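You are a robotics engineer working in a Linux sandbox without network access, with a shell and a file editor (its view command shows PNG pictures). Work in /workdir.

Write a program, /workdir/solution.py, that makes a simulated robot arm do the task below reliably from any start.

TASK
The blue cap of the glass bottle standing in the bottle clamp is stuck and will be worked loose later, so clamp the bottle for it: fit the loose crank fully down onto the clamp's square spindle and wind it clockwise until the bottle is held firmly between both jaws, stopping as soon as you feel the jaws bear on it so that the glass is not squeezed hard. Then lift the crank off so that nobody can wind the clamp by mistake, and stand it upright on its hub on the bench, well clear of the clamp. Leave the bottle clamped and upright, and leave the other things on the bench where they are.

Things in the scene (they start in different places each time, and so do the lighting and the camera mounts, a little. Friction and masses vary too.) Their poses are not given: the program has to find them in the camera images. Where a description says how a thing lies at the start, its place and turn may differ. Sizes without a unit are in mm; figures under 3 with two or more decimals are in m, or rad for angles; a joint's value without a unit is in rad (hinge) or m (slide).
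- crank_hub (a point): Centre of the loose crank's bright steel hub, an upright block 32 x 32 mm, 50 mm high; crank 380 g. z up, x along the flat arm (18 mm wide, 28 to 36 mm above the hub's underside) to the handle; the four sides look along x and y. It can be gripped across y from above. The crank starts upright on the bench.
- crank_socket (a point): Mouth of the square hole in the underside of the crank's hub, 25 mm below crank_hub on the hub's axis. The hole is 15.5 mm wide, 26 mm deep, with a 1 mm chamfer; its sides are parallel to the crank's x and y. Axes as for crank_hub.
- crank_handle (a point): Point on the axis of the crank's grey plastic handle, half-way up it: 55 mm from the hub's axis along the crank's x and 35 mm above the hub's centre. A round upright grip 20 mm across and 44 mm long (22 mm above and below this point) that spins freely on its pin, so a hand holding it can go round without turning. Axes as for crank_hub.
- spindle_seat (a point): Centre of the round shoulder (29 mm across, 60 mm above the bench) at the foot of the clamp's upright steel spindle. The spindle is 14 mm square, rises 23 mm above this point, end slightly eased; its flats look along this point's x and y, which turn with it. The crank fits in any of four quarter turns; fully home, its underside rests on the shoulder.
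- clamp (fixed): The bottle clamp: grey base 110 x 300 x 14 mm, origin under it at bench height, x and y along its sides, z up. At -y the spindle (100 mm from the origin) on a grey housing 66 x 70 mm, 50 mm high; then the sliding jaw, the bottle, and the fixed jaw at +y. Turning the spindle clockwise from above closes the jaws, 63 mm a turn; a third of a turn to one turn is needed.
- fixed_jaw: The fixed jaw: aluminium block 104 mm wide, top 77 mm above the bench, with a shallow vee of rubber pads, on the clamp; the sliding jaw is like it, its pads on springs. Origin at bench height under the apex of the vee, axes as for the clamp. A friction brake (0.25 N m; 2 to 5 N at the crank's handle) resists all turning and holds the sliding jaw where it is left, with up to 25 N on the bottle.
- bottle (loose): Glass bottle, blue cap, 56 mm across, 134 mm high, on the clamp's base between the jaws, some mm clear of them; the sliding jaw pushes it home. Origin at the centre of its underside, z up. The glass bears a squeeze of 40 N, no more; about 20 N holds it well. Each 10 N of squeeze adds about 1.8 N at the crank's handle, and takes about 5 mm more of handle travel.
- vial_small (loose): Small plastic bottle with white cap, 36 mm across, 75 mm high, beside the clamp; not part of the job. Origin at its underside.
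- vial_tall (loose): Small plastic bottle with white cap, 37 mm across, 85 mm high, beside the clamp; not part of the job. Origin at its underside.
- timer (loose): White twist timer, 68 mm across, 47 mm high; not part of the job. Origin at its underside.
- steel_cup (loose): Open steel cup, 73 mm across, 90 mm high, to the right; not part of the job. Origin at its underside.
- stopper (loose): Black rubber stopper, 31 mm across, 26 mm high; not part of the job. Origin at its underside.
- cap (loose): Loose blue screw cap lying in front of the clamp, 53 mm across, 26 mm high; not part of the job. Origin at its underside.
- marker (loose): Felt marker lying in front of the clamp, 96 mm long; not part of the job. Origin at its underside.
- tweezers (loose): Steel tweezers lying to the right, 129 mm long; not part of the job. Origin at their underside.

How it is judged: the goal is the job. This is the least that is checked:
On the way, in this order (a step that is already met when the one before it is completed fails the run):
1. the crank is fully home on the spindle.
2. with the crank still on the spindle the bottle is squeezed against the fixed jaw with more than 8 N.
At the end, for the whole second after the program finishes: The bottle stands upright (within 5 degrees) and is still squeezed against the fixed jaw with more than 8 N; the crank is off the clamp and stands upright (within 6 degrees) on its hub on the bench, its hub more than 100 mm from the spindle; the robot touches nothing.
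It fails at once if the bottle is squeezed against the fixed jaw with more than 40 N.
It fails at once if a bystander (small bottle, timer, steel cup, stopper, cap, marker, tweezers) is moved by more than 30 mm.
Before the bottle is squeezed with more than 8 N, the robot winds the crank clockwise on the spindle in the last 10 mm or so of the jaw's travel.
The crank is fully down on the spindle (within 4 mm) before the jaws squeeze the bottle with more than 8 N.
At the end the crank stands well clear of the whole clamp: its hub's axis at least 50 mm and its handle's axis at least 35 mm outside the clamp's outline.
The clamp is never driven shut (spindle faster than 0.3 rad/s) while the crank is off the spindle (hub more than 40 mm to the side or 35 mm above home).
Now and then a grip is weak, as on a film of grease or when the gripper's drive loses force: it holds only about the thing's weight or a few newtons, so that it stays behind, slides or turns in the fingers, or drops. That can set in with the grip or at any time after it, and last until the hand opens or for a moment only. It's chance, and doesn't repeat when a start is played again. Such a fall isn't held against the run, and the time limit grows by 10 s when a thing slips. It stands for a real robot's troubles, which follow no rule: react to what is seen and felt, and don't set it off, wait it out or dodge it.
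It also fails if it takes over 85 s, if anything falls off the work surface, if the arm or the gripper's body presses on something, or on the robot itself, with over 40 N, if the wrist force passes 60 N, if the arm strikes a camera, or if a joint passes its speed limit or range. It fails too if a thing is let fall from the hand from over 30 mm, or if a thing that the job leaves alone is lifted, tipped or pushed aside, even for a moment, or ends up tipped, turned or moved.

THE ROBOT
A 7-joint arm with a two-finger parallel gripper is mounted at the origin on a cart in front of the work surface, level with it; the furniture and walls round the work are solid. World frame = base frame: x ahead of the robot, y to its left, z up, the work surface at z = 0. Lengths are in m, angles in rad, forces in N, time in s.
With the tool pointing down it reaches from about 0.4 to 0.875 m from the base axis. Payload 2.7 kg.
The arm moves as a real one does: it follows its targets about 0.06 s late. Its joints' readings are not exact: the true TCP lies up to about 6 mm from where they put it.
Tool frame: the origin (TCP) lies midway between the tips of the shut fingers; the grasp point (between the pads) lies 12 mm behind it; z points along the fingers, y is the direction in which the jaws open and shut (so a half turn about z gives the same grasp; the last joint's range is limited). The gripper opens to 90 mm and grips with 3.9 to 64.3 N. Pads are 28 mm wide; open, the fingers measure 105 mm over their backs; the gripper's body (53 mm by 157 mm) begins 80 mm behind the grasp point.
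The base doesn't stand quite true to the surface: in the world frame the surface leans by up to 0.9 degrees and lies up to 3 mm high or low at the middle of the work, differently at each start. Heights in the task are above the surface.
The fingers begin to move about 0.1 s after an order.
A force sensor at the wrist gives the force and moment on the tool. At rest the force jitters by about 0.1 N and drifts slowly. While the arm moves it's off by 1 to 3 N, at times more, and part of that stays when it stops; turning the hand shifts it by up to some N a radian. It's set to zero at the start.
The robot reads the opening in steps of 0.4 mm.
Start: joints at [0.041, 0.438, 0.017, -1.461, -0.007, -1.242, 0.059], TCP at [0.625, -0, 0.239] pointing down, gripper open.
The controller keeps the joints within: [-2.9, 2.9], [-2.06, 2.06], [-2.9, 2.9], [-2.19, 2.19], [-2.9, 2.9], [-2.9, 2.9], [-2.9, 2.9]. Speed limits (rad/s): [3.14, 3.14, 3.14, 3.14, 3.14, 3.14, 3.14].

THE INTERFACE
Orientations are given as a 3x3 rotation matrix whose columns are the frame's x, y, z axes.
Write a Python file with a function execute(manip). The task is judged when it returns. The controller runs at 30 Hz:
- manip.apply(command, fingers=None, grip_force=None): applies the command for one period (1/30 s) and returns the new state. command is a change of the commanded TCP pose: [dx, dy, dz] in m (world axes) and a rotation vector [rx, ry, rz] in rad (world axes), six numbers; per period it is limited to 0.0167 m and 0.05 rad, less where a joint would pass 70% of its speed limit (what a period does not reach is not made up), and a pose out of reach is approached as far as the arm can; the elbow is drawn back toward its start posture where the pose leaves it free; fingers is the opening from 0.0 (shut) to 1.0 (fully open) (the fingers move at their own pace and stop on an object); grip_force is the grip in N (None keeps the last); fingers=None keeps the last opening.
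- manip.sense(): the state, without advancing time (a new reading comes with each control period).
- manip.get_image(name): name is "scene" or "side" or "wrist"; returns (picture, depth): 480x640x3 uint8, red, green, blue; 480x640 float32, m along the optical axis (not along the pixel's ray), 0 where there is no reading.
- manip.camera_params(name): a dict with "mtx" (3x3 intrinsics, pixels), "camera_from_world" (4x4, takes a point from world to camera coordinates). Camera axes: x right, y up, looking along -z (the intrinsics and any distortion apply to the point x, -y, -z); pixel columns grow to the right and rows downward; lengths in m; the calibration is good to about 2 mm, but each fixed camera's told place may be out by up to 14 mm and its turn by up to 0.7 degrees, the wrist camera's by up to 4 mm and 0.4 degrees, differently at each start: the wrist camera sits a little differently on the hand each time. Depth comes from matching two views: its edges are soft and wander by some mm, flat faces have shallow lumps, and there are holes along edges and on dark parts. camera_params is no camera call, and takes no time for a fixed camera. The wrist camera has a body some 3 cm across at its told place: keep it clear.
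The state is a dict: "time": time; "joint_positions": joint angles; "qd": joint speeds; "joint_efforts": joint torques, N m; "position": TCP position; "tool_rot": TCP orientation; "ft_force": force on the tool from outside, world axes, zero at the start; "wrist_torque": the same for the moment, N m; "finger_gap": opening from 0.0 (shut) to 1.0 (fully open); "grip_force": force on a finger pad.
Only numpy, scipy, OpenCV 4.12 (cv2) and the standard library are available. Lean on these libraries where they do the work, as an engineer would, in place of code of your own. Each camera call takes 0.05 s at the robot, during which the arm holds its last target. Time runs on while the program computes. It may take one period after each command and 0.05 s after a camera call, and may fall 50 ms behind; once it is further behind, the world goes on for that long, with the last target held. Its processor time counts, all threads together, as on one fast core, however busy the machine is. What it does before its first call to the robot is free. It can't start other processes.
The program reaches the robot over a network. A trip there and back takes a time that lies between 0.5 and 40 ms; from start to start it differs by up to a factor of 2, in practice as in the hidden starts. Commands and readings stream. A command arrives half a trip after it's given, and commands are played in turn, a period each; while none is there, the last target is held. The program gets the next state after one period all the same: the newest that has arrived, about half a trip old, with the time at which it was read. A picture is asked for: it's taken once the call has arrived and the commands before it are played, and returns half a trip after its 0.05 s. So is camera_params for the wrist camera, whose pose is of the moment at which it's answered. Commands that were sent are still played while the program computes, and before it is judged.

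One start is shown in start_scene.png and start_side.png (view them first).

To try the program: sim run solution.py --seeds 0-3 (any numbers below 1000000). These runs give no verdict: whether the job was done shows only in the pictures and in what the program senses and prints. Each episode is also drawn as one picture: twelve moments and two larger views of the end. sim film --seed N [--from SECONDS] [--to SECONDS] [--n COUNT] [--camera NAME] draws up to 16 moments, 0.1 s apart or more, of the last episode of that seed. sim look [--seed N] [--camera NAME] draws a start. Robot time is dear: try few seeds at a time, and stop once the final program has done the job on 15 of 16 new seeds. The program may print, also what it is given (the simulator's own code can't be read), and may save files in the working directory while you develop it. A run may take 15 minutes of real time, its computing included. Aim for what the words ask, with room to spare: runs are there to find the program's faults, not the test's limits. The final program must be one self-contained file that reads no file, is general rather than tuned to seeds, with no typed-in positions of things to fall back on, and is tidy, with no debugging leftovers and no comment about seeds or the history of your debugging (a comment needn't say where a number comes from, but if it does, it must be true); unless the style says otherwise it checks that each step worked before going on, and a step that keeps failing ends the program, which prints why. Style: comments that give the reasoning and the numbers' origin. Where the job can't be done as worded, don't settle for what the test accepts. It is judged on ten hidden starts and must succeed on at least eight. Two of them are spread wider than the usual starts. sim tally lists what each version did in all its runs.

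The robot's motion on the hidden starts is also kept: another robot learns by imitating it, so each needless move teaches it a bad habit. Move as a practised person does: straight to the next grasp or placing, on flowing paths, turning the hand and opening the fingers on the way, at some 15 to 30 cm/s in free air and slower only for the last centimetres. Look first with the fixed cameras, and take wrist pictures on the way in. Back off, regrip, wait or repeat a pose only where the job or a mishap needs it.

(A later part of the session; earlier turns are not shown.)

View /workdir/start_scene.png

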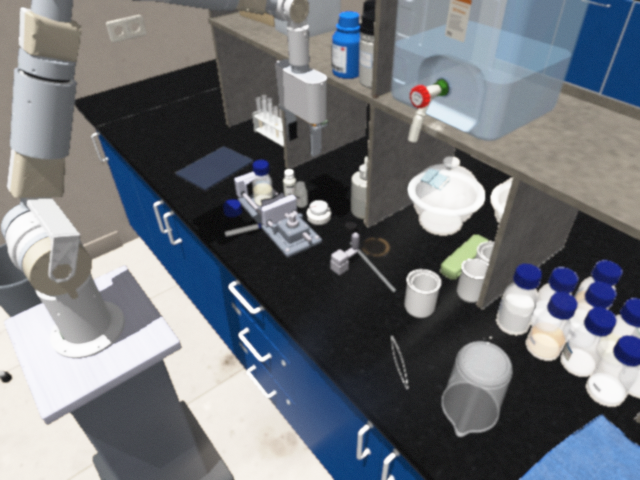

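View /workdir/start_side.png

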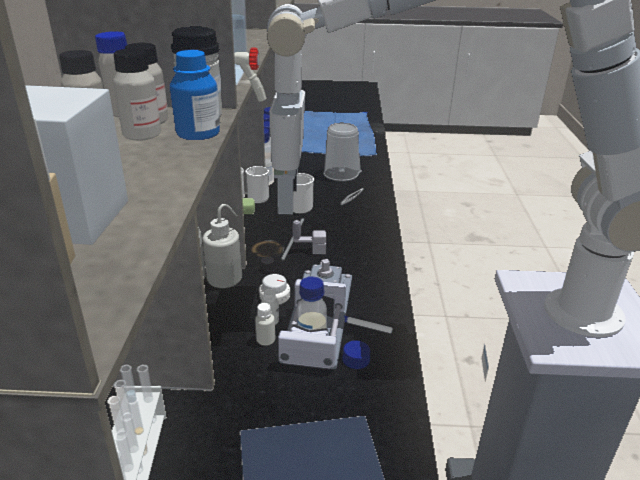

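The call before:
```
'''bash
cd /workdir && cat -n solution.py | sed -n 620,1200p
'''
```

```text
   620	            turned = Rotation.from_rotvec(rotation * u * u * (3 - 2 * u)).as_matrix()
   621	            self.step(pose([np.interp(s, arc, c) for c in curve.T], turned @ start[:3, :3]))
   622	            if norm(self.state["ft_force"]) > 30 and t > 0.2:
   623	                self.move(self.tool)
   624	                raise Mishap("the hand ran into something")
   625	
   626	    def touch_down(self, goal):
   627	        """Lower what is held until it is felt to land, which should be at the goal.
   628	
   629	        It may have slid down in the fingers, so even the first part is slow enough (6 cm/s) for
   630	        an early landing to stay within the wrist's limit.
   631	        """
   632	        start, free = self.target, self.force
   633	        drop = max(start[2, 3] - goal[2, 3], 10 * MM)
   634	        rotation = Rotation.from_matrix(goal[:3, :3] @ start[:3, :3].T).as_rotvec()
   635	        done, speed = 0.0, 0.0
   636	        while done < drop + 8 * MM and self.state["ft_force"][2] - free[2] < 4:
   637	            # A crank that has turned in the fingers is levelled on the way, at up to 0.8 rad/s.
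   638	            top_speed = min(0.06, 0.8 * 0.8 * drop / (norm(rotation) + 1e-6))
   639	            speed = min(speed + 0.5 * DT, top_speed if done < drop - 7 * MM else 0.025)
   640	            done += speed * DT
   641	            u = min(done / (0.8 * drop), 1)
   642	            self.step(pose((*(start[:2, 3] + u * (goal[:2, 3] - start[:2, 3])), start[2, 3] - done),
   643	                           Rotation.from_rotvec(u * rotation).as_matrix() @ start[:3, :3]))
   644	        # The target has run ahead of the arm; taking that back stops it pressing.
   645	        self.step(shift(z=self.state["position"][2] - self.target[2, 3]) @ self.target)
   646	
   647	    def settle(self):
   648	        """Wait, at most 0.3 s, until the tool moves less than 6 mm/s."""
   649	        for _ in range(9):
   650	            before = self.state
   651	            self.step(self.target)
   652	            elapsed = self.state["time"] - before["time"]
   653	            if norm(self.state["position"] - before["position"]) < 6 * MM * elapsed:
   654	                return
   655	
   656	    def open(self, width):
   657	        self.held_width = None
   658	        self.fingers = {"fingers": width / FULL_OPENING}
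   659	
   660	    def release(self, width):
   661	        """Open to a width, and wait until the pads are 2 mm clear on each side."""
   662	        clear = min(self.gap + 4 * MM, width - 1 * MM)
   663	        self.open(width)
   664	        for _ in range(45):
   665	            self.step(self.target)
   666	            if self.gap > clear:
   667	                return
   668	        raise Failure("the fingers do not open")
   669	
   670	    def grip(self, width, force):
   671	        """Shut the fingers on a thing of this width. Raises Mishap if they do not find it."""
   672	        self.fingers = {"fingers": 0.0, "grip_force": force}
   673	        gaps = []
   674	        for _ in range(36):
   675	            self.step(self.target)
   676	            gaps.append(self.gap)
   677	            if len(gaps) > 5 and gaps[-3] - gaps[-1] < 0.5 * MM and self.state["grip_force"] > 1:
   678	                break
   679	        if abs(self.gap - width) > 3.5 * MM:
   680	            raise Mishap(f"the fingers shut to {self.gap / MM:.0f} mm, not {width / MM:.0f} mm")
   681	        self.held_width, self.gripped_at = self.gap, self.target
   682	
   683	    def look(self, name):
   684	        if self.adrift:
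   685	            # Commands are steps from the controller's target, which is then no longer ours.
   686	            self.settle()
   687	            self.target, self.adrift = self.tool, False
   688	        before = self.state
   689	        picture = self.manip.get_image(name)
   690	        self.state = self.manip.sense()
   691	        if name != "wrist":
   692	            params = self.manip.camera_params(name)
   693	            return View(picture, params["mtx"], inv(params["camera_from_world"]) @ POINT_DOWN)
   694	        if self.mount is None:
   695	            # The first picture is taken at rest with the hand wide open.
   696	            params = self.manip.camera_params(name)
   697	            self.wrist_matrix = params["mtx"]
   698	            told = inv(params["camera_from_world"]) @ POINT_DOWN
   699	            error = mount_error(View(picture, self.wrist_matrix, told, self.tool))
   700	            self.mount = pose(error) @ inv(self.tool) @ told
   701	        # The picture was taken about 35 ms before the newest reading, and the arm still creeps.
   702	        share = 0.035 / max(self.state["time"] - before["time"], 0.035)
   703	        tool = pose(share * (before["position"] - self.state["position"])) @ self.tool
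   704	        return View(picture, self.wrist_matrix, tool @ self.mount, tool)
   705	
   706	
   707	# ---------------------------------------------------------------- the job
   708	
   709	def hand_on(crank, flipped, x=0.0, z=HUB_GRIP_HEIGHT):
   710	    """The tool pose that grips the crank across its y; flipped turns the camera from the handle."""
   711	    return crank @ shift(x, 0, z) @ turn("z", np.pi * flipped) @ POINT_DOWN
   712	
   713	
   714	def should_flip(crank_yaw, hand_yaw):
   715	    """Which of the two grips needs less turning, the hand staying within 125 degrees of ahead."""
   716	    wanted = np.clip(wrap(hand_yaw), -35 * DEG, 35 * DEG)
   717	    return bool(abs(wrap(crank_yaw - wanted)) > np.pi / 2)
   718	
   719	
   720	def brake_force(travel, pushes):
   721	    """The brake's share of the force at the handle, from the winding so far.
   722	
   723	    The reading drifts by 1 N round the circle, so it is what was felt 10 to 35 mm back; the
   724	    first 12 mm, the socket's play, do not count. A reading far below the rest is the handle
   725	    sliding in the pads, and is not believed.
   726	    """
   727	    earlier = (travel > 12 * MM) & (travel < travel[-1] - 10 * MM)
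   728	    recent = earlier & (travel > travel[-1] - 35 * MM)
   729	    if recent.sum() < 3:
   730	        return BRAKE
   731	    level = max(np.median(pushes[recent]), np.median(pushes[earlier]) - 0.8)
   732	    return np.clip(level, BRAKE - 1.6, BRAKE + 1.6)
   733	
   734	
   735	class Job:
   736	    """What is known of the scene, and the steps of the job."""
   737	
   738	    def __init__(self, manip):
   739	        self.robot = Robot(manip)
   740	        self.clamp = None           # its y runs from the spindle to the bottle
   741	        self.spindle = None         # its x and y look along the flats
   742	        self.crank = None           # where it stands when it is not carried
   743	        self.held = None            # the crank in the tool frame while its hub is gripped
   744	        self.flipped = False
   745	        self.jaw = None             # spindle's axis to the sliding jaw's back
   746	        self.scene_offset = None    # from the scene camera's positions to the arm's
   747	        self.cramped = False
   748	        self.seen_close = False     # the crank has just been located from above
   749	        self.on_spindle = False
   750	        self.clamped = False
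   751	
   752	    def run(self):
   753	        self.survey()
   754	        trouble = None
   755	        for _ in range(TRIES):
   756	            try:
   757	                if trouble:
   758	                    self.recover(trouble)
   759	                if not self.clamped:
   760	                    if not self.on_spindle:
   761	                        self.pick_from_bench()
   762	                        self.fit()
   763	                    self.wind()
   764	                self.put_away()
   765	                print("The bottle is clamped and the crank stands clear of the clamp.")
   766	                return
   767	            except Mishap as mishap:
   768	                print(f"{self.robot.state['time']:.1f} s: {mishap}")
   769	                trouble = mishap
   770	        raise Failure(f"{TRIES} tries have failed")
   771	
   772	    def survey(self):
   773	        """Find the clamp and the crank before moving."""
   774	        scene, wrist = self.robot.look("scene"), self.robot.look("wrist")
   775	        rough = find_clamp(scene)
   776	        crank, misfit = find_crank(scene, rough)
   777	        if misfit > 0.5:
   778	            raise Failure("the crank is not to be seen")
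   779	        self.clamp = locate_clamp(wrist, rough, 35 * MM)
   780	        self.spindle = locate_spindle(wrist, self.clamp[:2, 3])
   781	        if self.spindle is not None:
   782	            self.clamp = wrist.on_bench(self.spindle[:2, 3], yaw_of(self.clamp))
   783	        self.scene_offset = self.clamp[:2, 3] - rough[:2, 3]
   784	        self.crank = wrist.on_bench(crank[:2, 3] + self.scene_offset / 2, yaw_of(crank))
   785	        # While winding, the wrist camera's body sweeps out to 55 + 70 + 15 mm from the spindle.
   786	        # Where the shelving stands nearly that close, the camera is kept turned to the side.
   787	        x, y, z = wrist.points(pose(self.clamp[:3, 3]), np.s_[:200:4, ::4]).T
   788	        self.cramped = ((z > 0.17) & (np.hypot(x, y) < 0.155)).sum() > 10
   789	
   790	    # ---- fitting the crank
   791	
   792	    def pick_from_bench(self):
   793	        """Grip the hub of the crank on the bench, looking at it on the way down."""
   794	        robot = self.robot
   795	        if not self.seen_close:
   796	            robot.open(72 * MM)
   797	            hover = hand_on(self.crank, should_flip(yaw_of(self.crank), 0), z=HOVER_HEIGHT)
   798	            corner = (*hover[:2, 3], max(hover[2, 3], robot.target[2, 3] - 50 * MM))
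   799	            robot.move(hover, via=[corner])
   800	            self.see_crank_standing()
   801	        self.seen_close = False
   802	        self.flipped = should_flip(yaw_of(self.crank), yaw_of(robot.target))
   803	        grasp = hand_on(self.crank, self.flipped)
   804	        if norm((grasp - robot.target)[:3, 3]) > 2 * MM:
   805	            robot.open(48 * MM)     # 8 mm to spare on each side; the cup may stand close by
   806	            self.come_down(grasp)
   807	        self.grip_hub()
   808	
   809	    def see_crank_standing(self):
   810	        found = locate_crank(self.robot.look("wrist"), self.crank[:2, 3], 45 * MM, self.clamp)
   811	        if found is None:
   812	            raise Mishap("the crank does not stand where it should")
   813	        self.crank, self.seen_close = found[0], True
   814	
   815	    def come_down(self, goal):
   816	        """Move the open hand onto a grip, coming in along the hand's own axis."""
   817	        start, entry = self.robot.target, goal @ shift(z=-0.095)
   818	        near = (norm((start - goal)[:2, 3]) < 30 * MM
   819	                and Rotation.from_matrix(start[:3, :3].T @ goal[:3, :3]).magnitude() < 25 * DEG)
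   820	        if near:
   821	            self.robot.move(goal, via=[entry[:3, 3]] * 2, speed=0.25, turn_during=(0, 0.6))
   822	        else:
   823	            self.robot.move(entry, via=[entry[:3, 3] + 40 * MM * Z], end_speed=0.05)
   824	            self.robot.move(goal, speed=0.2, start_speed=0.05)
   825	
   826	    def grip_hub(self):
   827	        self.robot.grip(HUB_WIDTH, 60)
   828	        self.held = inv(self.robot.target) @ self.crank
   829	
   830	    def look_at_held(self):
   831	        """Take a wrist picture and update where the crank is in the hand, if that can be seen."""
   832	        wrist = self.robot.look("wrist")
   833	        held = crank_in_hand(wrist, self.held)
   834	        if held is not None:
   835	            self.held = held
   836	        return wrist, held is not None
   837	
   838	    def fit(self):
   839	        """Carry the crank to the spindle and lower it home."""
   840	        for _ in range(3):
   841	            if self.aim() and self.lower():
   842	                self.on_spindle, self.held = True, None
   843	                self.robot.release(44 * MM)
   844	                return
   845	            print(f"{self.robot.state['time']:.1f} s: the crank is not on the spindle yet")
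   846	        raise Mishap("the crank does not go onto the spindle")
   847	
   848	    def aim(self):
   849	        """Bring the crank up beside the spindle and measure both in one picture.
   850	
   851	        The errors of the arm and the camera are then the same for both, and cancel. False if
   852	        the spindle is not where it was expected.
   853	        """
   854	        robot = self.robot
   855	        # Of the four quarter turns, the nearest one that keeps the sliding jaw in the picture.
   856	        yaw = 90 * DEG if self.cramped else np.clip(yaw_of(robot.target), -5 * DEG, 25 * DEG)
   857	        if self.spindle is not None:
   858	            yaw += wrap(yaw_of(self.spindle) - yaw, np.pi / 2)
   859	        above = (self.clamp @ shift(z=CARRY_HEIGHT + self.held[2, 3])
   860	                 @ turn("z", yaw - yaw_of(self.clamp)) @ POINT_DOWN)
   861	        here = robot.target[:3, 3]
   862	        # The camera sees past the hub 28 mm ahead of it and past the handle 44 mm to the side.
   863	        side = np.copysign(15 if self.flipped else 44, (here - above[:3, 3]) @ above[:3, 1])
   864	        look = above @ shift(-28 * MM, side * MM)
   865	        corner = (*here[:2], look[2, 3] + 10 * MM)
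   866	        robot.move(look, via=[corner] * 2, turn_during=(0.25, 1))
   867	        robot.settle()
   868	        wrist, seen = self.look_at_held()
   869	        if not seen or -self.held[2, 2] < np.cos(20 * DEG) or self.held[2, 3] > 36 * MM:
   870	            raise Mishap("the crank has slid too far in the fingers")
   871	        spindle = locate_spindle(wrist, self.clamp[:2, 3])
   872	        if spindle is None:
   873	            self.clamp = locate_clamp(wrist, self.clamp, 60 * MM)
   874	            return False
   875	        self.spindle = spindle
   876	        self.clamp = spindle @ turn("z", yaw_of(self.clamp) - yaw_of(spindle))
   877	        self.jaw = locate_jaw(wrist, self.clamp)
   878	        return True
   879	
   880	    def lower(self):
   881	        """Lower the socket over the spindle. True if the hub ends on the shoulder."""
   882	        robot = self.robot
   883	        quarters = round((yaw_of(robot.target @ self.held) - yaw_of(self.spindle)) / (np.pi / 2))
   884	        axis = self.spindle @ turn("z", quarters * np.pi / 2)
   885	        height = SPINDLE_TOP + 17 * MM
   886	        goal = axis @ shift(z=height) @ inv(self.held)
   887	        robot.move(goal, via=[goal[:3, 3] + 5 * MM * Z], speed=0.15, end_speed=0.025)
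   888	        free, lever = robot.wrench, SENSOR_TO_TIPS + self.held[2, 3]
   889	        # Going down, and more so when it presses, the arm creeps away from its base.
   890	        inwards = -0.4 * MM * (axis[:3, 3] @ axis[:3, :2]) / norm(axis[:2, 3])
< truncated lines 272-328 >
...o be renewed. Round the handle the hand may keep any yaw.
   948	            robot.move(pose(goal[:3, 3], (robot.target if x else goal)[:3, :3]))
   949	            return
   950	        if abs(across) < 10 * MM and abs(wrap(yaw_of(goal) - yaw_of(robot.target))) < 20 * DEG:
   951	            # The fingers straddle hub, arm and handle alike, and can slide from one to the other.
   952	            via = transform(self.crank, (10 * MM, 0, max(height, HANDLE_GRIP_HEIGHT)))
   953	            robot.move(goal, via=[via], speed=0.2, turn_during=(0, 0.6))
   954	            return
   955	        over = HANDLE_TOP + 15 * MM
   956	        if height < HANDLE_TOP:
   957	            robot.move(shift(z=over - height) @ robot.target)
   958	        robot.move(hand_on(self.crank, self.flipped, x, over), end_speed=0.03)
   959	        robot.move(goal, speed=0.2, start_speed=0.03)
   960	
   961	    def wind(self):
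   962	        """Wind by the handle until the jaws are felt to bear on the bottle."""
   963	        robot = self.robot
   964	        self.reach(CRANK_RADIUS, HANDLE_GRIP_HEIGHT, 44 * MM)
   965	        seen = locate_handle(robot.look("wrist"), self.crank)
   966	        if seen is None or abs(seen[2, 3] - self.crank[2, 3]) > 3.5 * MM:
   967	            raise Mishap("the crank is not seen fully home")
   968	        free = robot.force
   969	        robot.grip(HANDLE_WIDTH, 35)
   970	        self.turn_handle(free)
   971	        if not self.see_handle():
   972	            raise Mishap("the handle is no longer between the fingers")
   973	        if self.jaw is not None and self.jaw < JAW_SHUT - 3 * MM:
   974	            self.jaw = None     # if it is stiff again at the next try, the feel is believed
   975	            raise Mishap("the crank went stiff before the jaws had shut")
   976	        # Winding leaves the crank at the clockwise end of the socket's 13 degrees of play;
   977	        # gripping the hub near the middle of that neither tightens nor loosens the clamp.
   978	        self.crank = self.crank @ turn("z", 5 * DEG)
   979	        self.clamped = True
   980	
   981	    def see_handle(self):
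   982	        """Let go of the handle and take the crank's turn from a picture, as it may have slid."""
   983	        self.robot.release(46 * MM)
   984	        seen = locate_handle(self.robot.look("wrist"), self.crank)
   985	        if seen is None or abs(seen[2, 3] - self.crank[2, 3]) > 3.5 * MM:
   986	            return False
   987	        self.note_turn(self.crank @ turn("z", yaw_of(seen) - yaw_of(self.crank)))
   988	        return True
   989	
   990	    def turn_handle(self, free):
   991	        """Take the handle round clockwise until the force along its way has risen by 3.4 N.
   992	
   993	        At 1.8 N per 10 N that is 19 N of squeeze; the arm's lag adds about 1 N more.
   994	        """
   995	        robot = self.robot
   996	        start, hand = self.crank, robot.target
   997	        # While it winds fast, the hand turns to be in line with the crank at the expected end,
   998	        # where a pad then pushes the handle squarely. Speed and turning disturb the force
   999	        # reading, so both are over 35 mm before that end.
  1000	        if self.jaw is None or self.jaw > JAW_SHUT + 3 * MM:
  1001	            expected, limit = 0.0, 450 * DEG
  1002	        else:
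  1003	            expected = max(JAW_SHUT - self.jaw, 0) / JAW_PER_RAD
  1004	            limit = expected + 20 * DEG
  1005	        fast = max(expected - 35 * MM / CRANK_RADIUS, 1e-3)
  1006	        end_yaw = yaw_of(start) - expected
  1007	        end_yaw = wrap(end_yaw + np.pi * should_flip(end_yaw, yaw_of(hand)))
  1008	        swing = 0.0 if self.cramped else np.clip(end_yaw - yaw_of(hand), -0.6 * fast, 0.6 * fast)
  1009	        angle, speed, outward, upward, rise = 0.0, 0.0, 0.0, 0.0, 0.0
  1010	        travel, pushes = [], []
  1011	        while rise < 3.4:
  1012	            if angle > limit:
  1013	                raise Mishap("the jaws were not felt to bear on the bottle")
  1014	            ahead = max(fast - angle, 0) * CRANK_RADIUS
  1015	            wanted = min(np.sqrt(0.022 ** 2 + 2 * 0.15 * ahead), 0.1)
  1016	            speed = np.clip(0.015 if rise > 1.7 else wanted, speed - 1.0 * DT, speed + 0.25 * DT)
  1017	            angle += speed * DT / CRANK_RADIUS
  1018	            u = min(angle / fast, 1)
  1019	            turned = start @ turn("z", swing * u * u * (3 - 2 * u)) @ inv(start) @ hand
  1020	            handle = (CRANK_RADIUS + outward, 0, HANDLE_GRIP_HEIGHT + upward)
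  1021	            robot.step(pose(transform(start @ turn("z", -angle), handle), turned[:3, :3]))
  1022	            x, y, _ = transform(inv(start), robot.state["position"])
  1023	            actual = angle + wrap(-np.arctan2(y, x) - angle)
  1024	            self.note_turn(start @ turn("z", -actual))
  1025	            radial, push, vertical = (robot.force - free) @ self.crank[:3, :3]
  1026	            # Yield across the way, keeping 1.5 N downwards to hold the crank on its seat.
  1027	            outward = np.clip(outward + 0.9 * MM * DT * radial, -15 * MM, 15 * MM)
  1028	            upward = np.clip(upward + 0.6 * MM * DT * (vertical - 1.5), -3 * MM, 3 * MM)
  1029	            travel.append(actual * CRANK_RADIUS)
  1030	            pushes.append(push)
  1031	            rise = push - brake_force(np.array(travel), np.array(pushes))
  1032	
  1033	    def note_turn(self, crank):
  1034	        """Move the crank on the spindle to a new pose, and the jaw with it."""
  1035	        if self.jaw is not None:
  1036	            self.jaw += wrap(yaw_of(self.crank) - yaw_of(crank)) * JAW_PER_RAD
  1037	        self.crank = crank
  1038	
  1039	    # ---- standing the crank aside
  1040	
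  1041	    def put_away(self):
  1042	        """Leave the crank standing well clear of the clamp."""
  1043	        robot = self.robot
  1044	        if self.on_spindle:
  1045	            self.reach(0, HUB_GRIP_HEIGHT, 52 * MM)
  1046	            spot = self.choose_spot(yaw_of(self.crank))
  1047	            self.grip_hub()
  1048	            # Straight up for the spindle's 23 mm, and more in case the hub slides in the pads.
  1049	            lifted = hand_on(self.crank @ shift(z=38 * MM), self.flipped)
  1050	            robot.move(lifted, speed=0.1, end_speed=0.1)
  1051	            self.on_spindle = False
  1052	            self.stand(spot, start_speed=0.1)
  1053	        elif not self.is_well_clear():
  1054	            spot = self.choose_spot(yaw_of(self.crank), ignore=self.crank[:3, 3])
  1055	            self.pick_from_bench()
  1056	            self.stand(spot)
  1057	        if not self.is_well_clear():
  1058	            raise Mishap("the crank stands too near the clamp")
  1059	
  1060	    def choose_spot(self, yaw, **needs):
  1061	        return free_spot(self.robot.look("scene"), self.scene_offset, self.clamp, yaw, **needs)
  1062	
  1063	    def is_well_clear(self):
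  1064	        axes = transform(self.crank, [(0, 0, 0), (CRANK_RADIUS, 0, 0)])
  1065	        hub, handle = outside_clamp(self.clamp, axes)
  1066	        return hub > 70 * MM and handle > 55 * MM
  1067	
  1068	    def on_bench(self, xy, yaw):
  1069	        """A place on the bench, whose plane is known from the clamp."""
  1070	        x, y, _ = transform(inv(self.clamp), (*xy, self.clamp[2, 3]))
  1071	        return self.clamp @ shift(x, y) @ turn("z", yaw - yaw_of(self.clamp))
  1072	
  1073	    def carry(self, goal, start_speed=0.0):
  1074	        """Up, over and down, with the crank above everything that stands near."""
  1075	        top = self.clamp[2, 3] + CARRY_HEIGHT + 30 * MM
  1076	        up, over = (*self.robot.target[:2, 3], top), (*goal[:2, 3], top)
  1077	        self.robot.move(goal, via=[up, up, over, over], start_speed=start_speed,
  1078	                        turn_during=(0.15, 0.9))
  1079	
  1080	    def stand(self, spot, start_speed=0.0):
  1081	        """Carry the crank by its hub to the spot, stand it there, and see that it stands."""
  1082	        robot = self.robot
  1083	        yaw = yaw_of(robot.target) + np.pi * self.flipped
  1084	        self.carry(self.on_bench(spot, yaw) @ shift(z=32 * MM) @ inv(self.held), start_speed)
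  1085	        self.crank = self.look_at_held()[0].on_bench(spot, yaw)
  1086	        robot.touch_down(self.crank @ inv(self.held))
  1087	        self.held = None
  1088	        robot.release(60 * MM)
  1089	        robot.move(hand_on(self.crank, self.flipped, z=HOVER_HEIGHT),
  1090	                   via=[robot.target[:3, 3] + 60 * MM * Z])
  1091	        self.see_crank_standing()
  1092	
  1093	    # ---- after a mishap
  1094	
  1095	    def recover(self, trouble):
  1096	        """Free the hand and get the crank either home on the spindle or upright on the bench."""
  1097	        robot = self.robot
  1098	        if robot.held_width and not self.on_spindle:
  1099	            if self.held is None:
  1100	                raise Failure("there is no room to turn the crank upright")
  1101	            self.stand(self.choose_spot(yaw_of(robot.target) + np.pi * self.flipped))
  1102	            return
  1103	        had_hub, self.held = self.held is not None, None
  1104	        self.seen_close = had_hub and isinstance(trouble, WeakGrip)
  1105	        if self.seen_close:
  1106	            return
  1107	        if self.on_spindle and not had_hub and self.see_handle():
  1108	            return
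  1109	        robot.release(np.clip(robot.gap, 70 * MM, FULL_OPENING))
  1110	        near_spindle = norm((robot.target - self.clamp)[:2, 3]) < 80 * MM
  1111	        wrist = self.look_down_on((self.clamp if near_spindle else robot.target)[:2, 3])
  1112	        seat = self.clamp @ shift(z=SEAT_HEIGHT)
  1113	        seen = locate_handle(wrist, seat) if near_spindle else None
  1114	        self.on_spindle = seen is not None
  1115	        if self.on_spindle:
  1116	            home = abs(seen[2, 3] - seat[2, 3]) < 3.5 * MM
  1117	            self.crank = seat @ turn("z", yaw_of(seen) - yaw_of(seat)) if home else seen
  1118	            self.jaw = locate_jaw(wrist, self.clamp)
  1119	            if not home:
  1120	                self.put_away()     # it is fitted afresh from the bench
  1121	            return
  1122	        rests = [UPRIGHT, *TOPPLED]
  1123	        found = locate_crank(wrist, wrist.tool[:2, 3], 0.2, self.clamp, rests)
  1124	        if found is None:
  1125	            scene = robot.look("scene")
  1126	            clamp = shift(*-self.scene_offset) @ self.clamp
  1127	            place, _ = min((find_crank(scene, clamp, rest) for rest in rests), key=lambda f: f[1])
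  1128	            xy = place[:2, 3] + self.scene_offset
  1129	            wrist = self.look_down_on(xy)
  1130	            found = locate_crank(wrist, xy, 0.1, self.clamp, rests)
  1131	        if found is None:
  1132	            raise Failure("the crank has fallen where it cannot be found or gripped")
  1133	        if found[1] is UPRIGHT:
  1134	            self.crank, self.seen_close = found[0], True
  1135	        else:
  1136	            self.turn_upright(wrist, *found)
  1137	
  1138	    def look_down_on(self, xy):
  1139	        """A wrist picture from high enough to show some 15 cm round a point."""
  1140	        robot = self.robot
  1141	        hand = turn("z", np.clip(yaw_of(robot.target), -90 * DEG, 90 * DEG)) @ POINT_DOWN
  1142	        # At this height the camera is level with the shelf, and has to stay in front of it.
  1143	        lookout = shift(min(xy[0], 0.58), xy[1], 0.19) @ hand @ shift(x=-20 * MM)
  1144	        clear = transform(robot.target, (0, 0, -max(0.19 - robot.target[2, 3], 0)))
  1145	        robot.open(FULL_OPENING if robot.target[2, 3] > 0.1 else robot.gap)
  1146	        robot.move(lookout, via=[clear] * 2, turn_during=(0.4, 1))
  1147	        robot.settle()
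  1148	        return robot.look("wrist")
  1149	
  1150	    def turn_upright(self, wrist, place, rest):
  1151	        """Stand a toppled crank on its hub.
  1152	
  1153	        The hand cannot lie flat on the bench, so it grips leaning 45 degrees one way and lets go
  1154	        leaning 45 degrees the other. For that the crank is first laid down in the open with the
  1155	        fingers closing along x, so that the hand leans along the bench and not into the shelving.
  1156	        """
  1157	        robot = self.robot
  1158	        crank = place @ rest.pose
  1159	        points = wrist.points(np.eye(4))
  1160	        points = points[points[:, 2] - wrist.bench(points[:, 0], points[:, 1]) > 8 * MM]
  1161	
  1162	        def in_the_way(grip):
  1163	            x, y, z = transform(inv(crank @ grip.tool), points).T
  1164	            gap = abs(y) - grip.width / 2
  1165	            return ((abs(x) < 17 * MM) & (gap > 5 * MM) & (gap < 20 * MM) & (z > -0.1)).sum()
  1166	
  1167	        def either_way(grip, placed, yaw):
  1168	            """The grip or its half turn, whichever points the camera nearer to the yaw."""
  1169	            flip = abs(wrap(yaw_of(placed @ grip.tool) - yaw)) > np.pi / 2
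  1170	            return grip.tool @ turn("z", np.pi * flip)
  1171	
  1172	        def take(placed, tool, width):
  1173	            robot.open(min(width + 16 * MM, FULL_OPENING))
  1174	            self.come_down(placed @ tool)
  1175	            robot.settle()
  1176	            # Squeezed hard from end to end, the crank would tip out of the pads like a strut.
  1177	            robot.grip(width, 20)
  1178	
  1179	        grip = min(rest.grips, key=in_the_way)
  1180	        last = rest.righting or grip
  1181	        tool = either_way(grip, crank, -20 * DEG)
  1182	        # The yaw at which the last grip has the camera towards -y, away from the clamp.
  1183	        yaw = -90 * DEG - yaw_of(rest.pose @ last.tool)
  1184	        if abs(wrap(yaw_of(turn("z", yaw) @ rest.pose @ tool) + 45 * DEG)) > np.pi / 2:
  1185	            yaw += np.pi
  1186	        spot = self.choose_spot(yaw, room=60 * MM, ignore=transform(crank, (24 * MM, 0, 40 * MM)))
  1187	        place = self.on_bench(spot, yaw)
  1188	        take(crank, tool, grip.width)
  1189	        if rest.righting:
  1190	            self.carry(shift(z=20 * MM) @ place @ rest.pose @ tool)
  1191	            robot.touch_down(place @ rest.pose @ tool)
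  1192	            robot.release(min(grip.width + 16 * MM, FULL_OPENING))
  1193	            robot.move(shift(z=HOVER_HEIGHT) @ robot.target)
  1194	            robot.settle()
  1195	            found = locate_crank(robot.look("wrist"), spot, 30 * MM, self.clamp, [rest])
  1196	            if found is None:
  1197	                raise Mishap("the crank does not lie where it was laid")
  1198	            place = self.on_bench(found[0][:2, 3], yaw_of(found[0]))
  1199	            place[2, 3] = found[0][2, 3]
  1200	            tool = either_way(last, place @ rest.pose, -90 * DEG)
```

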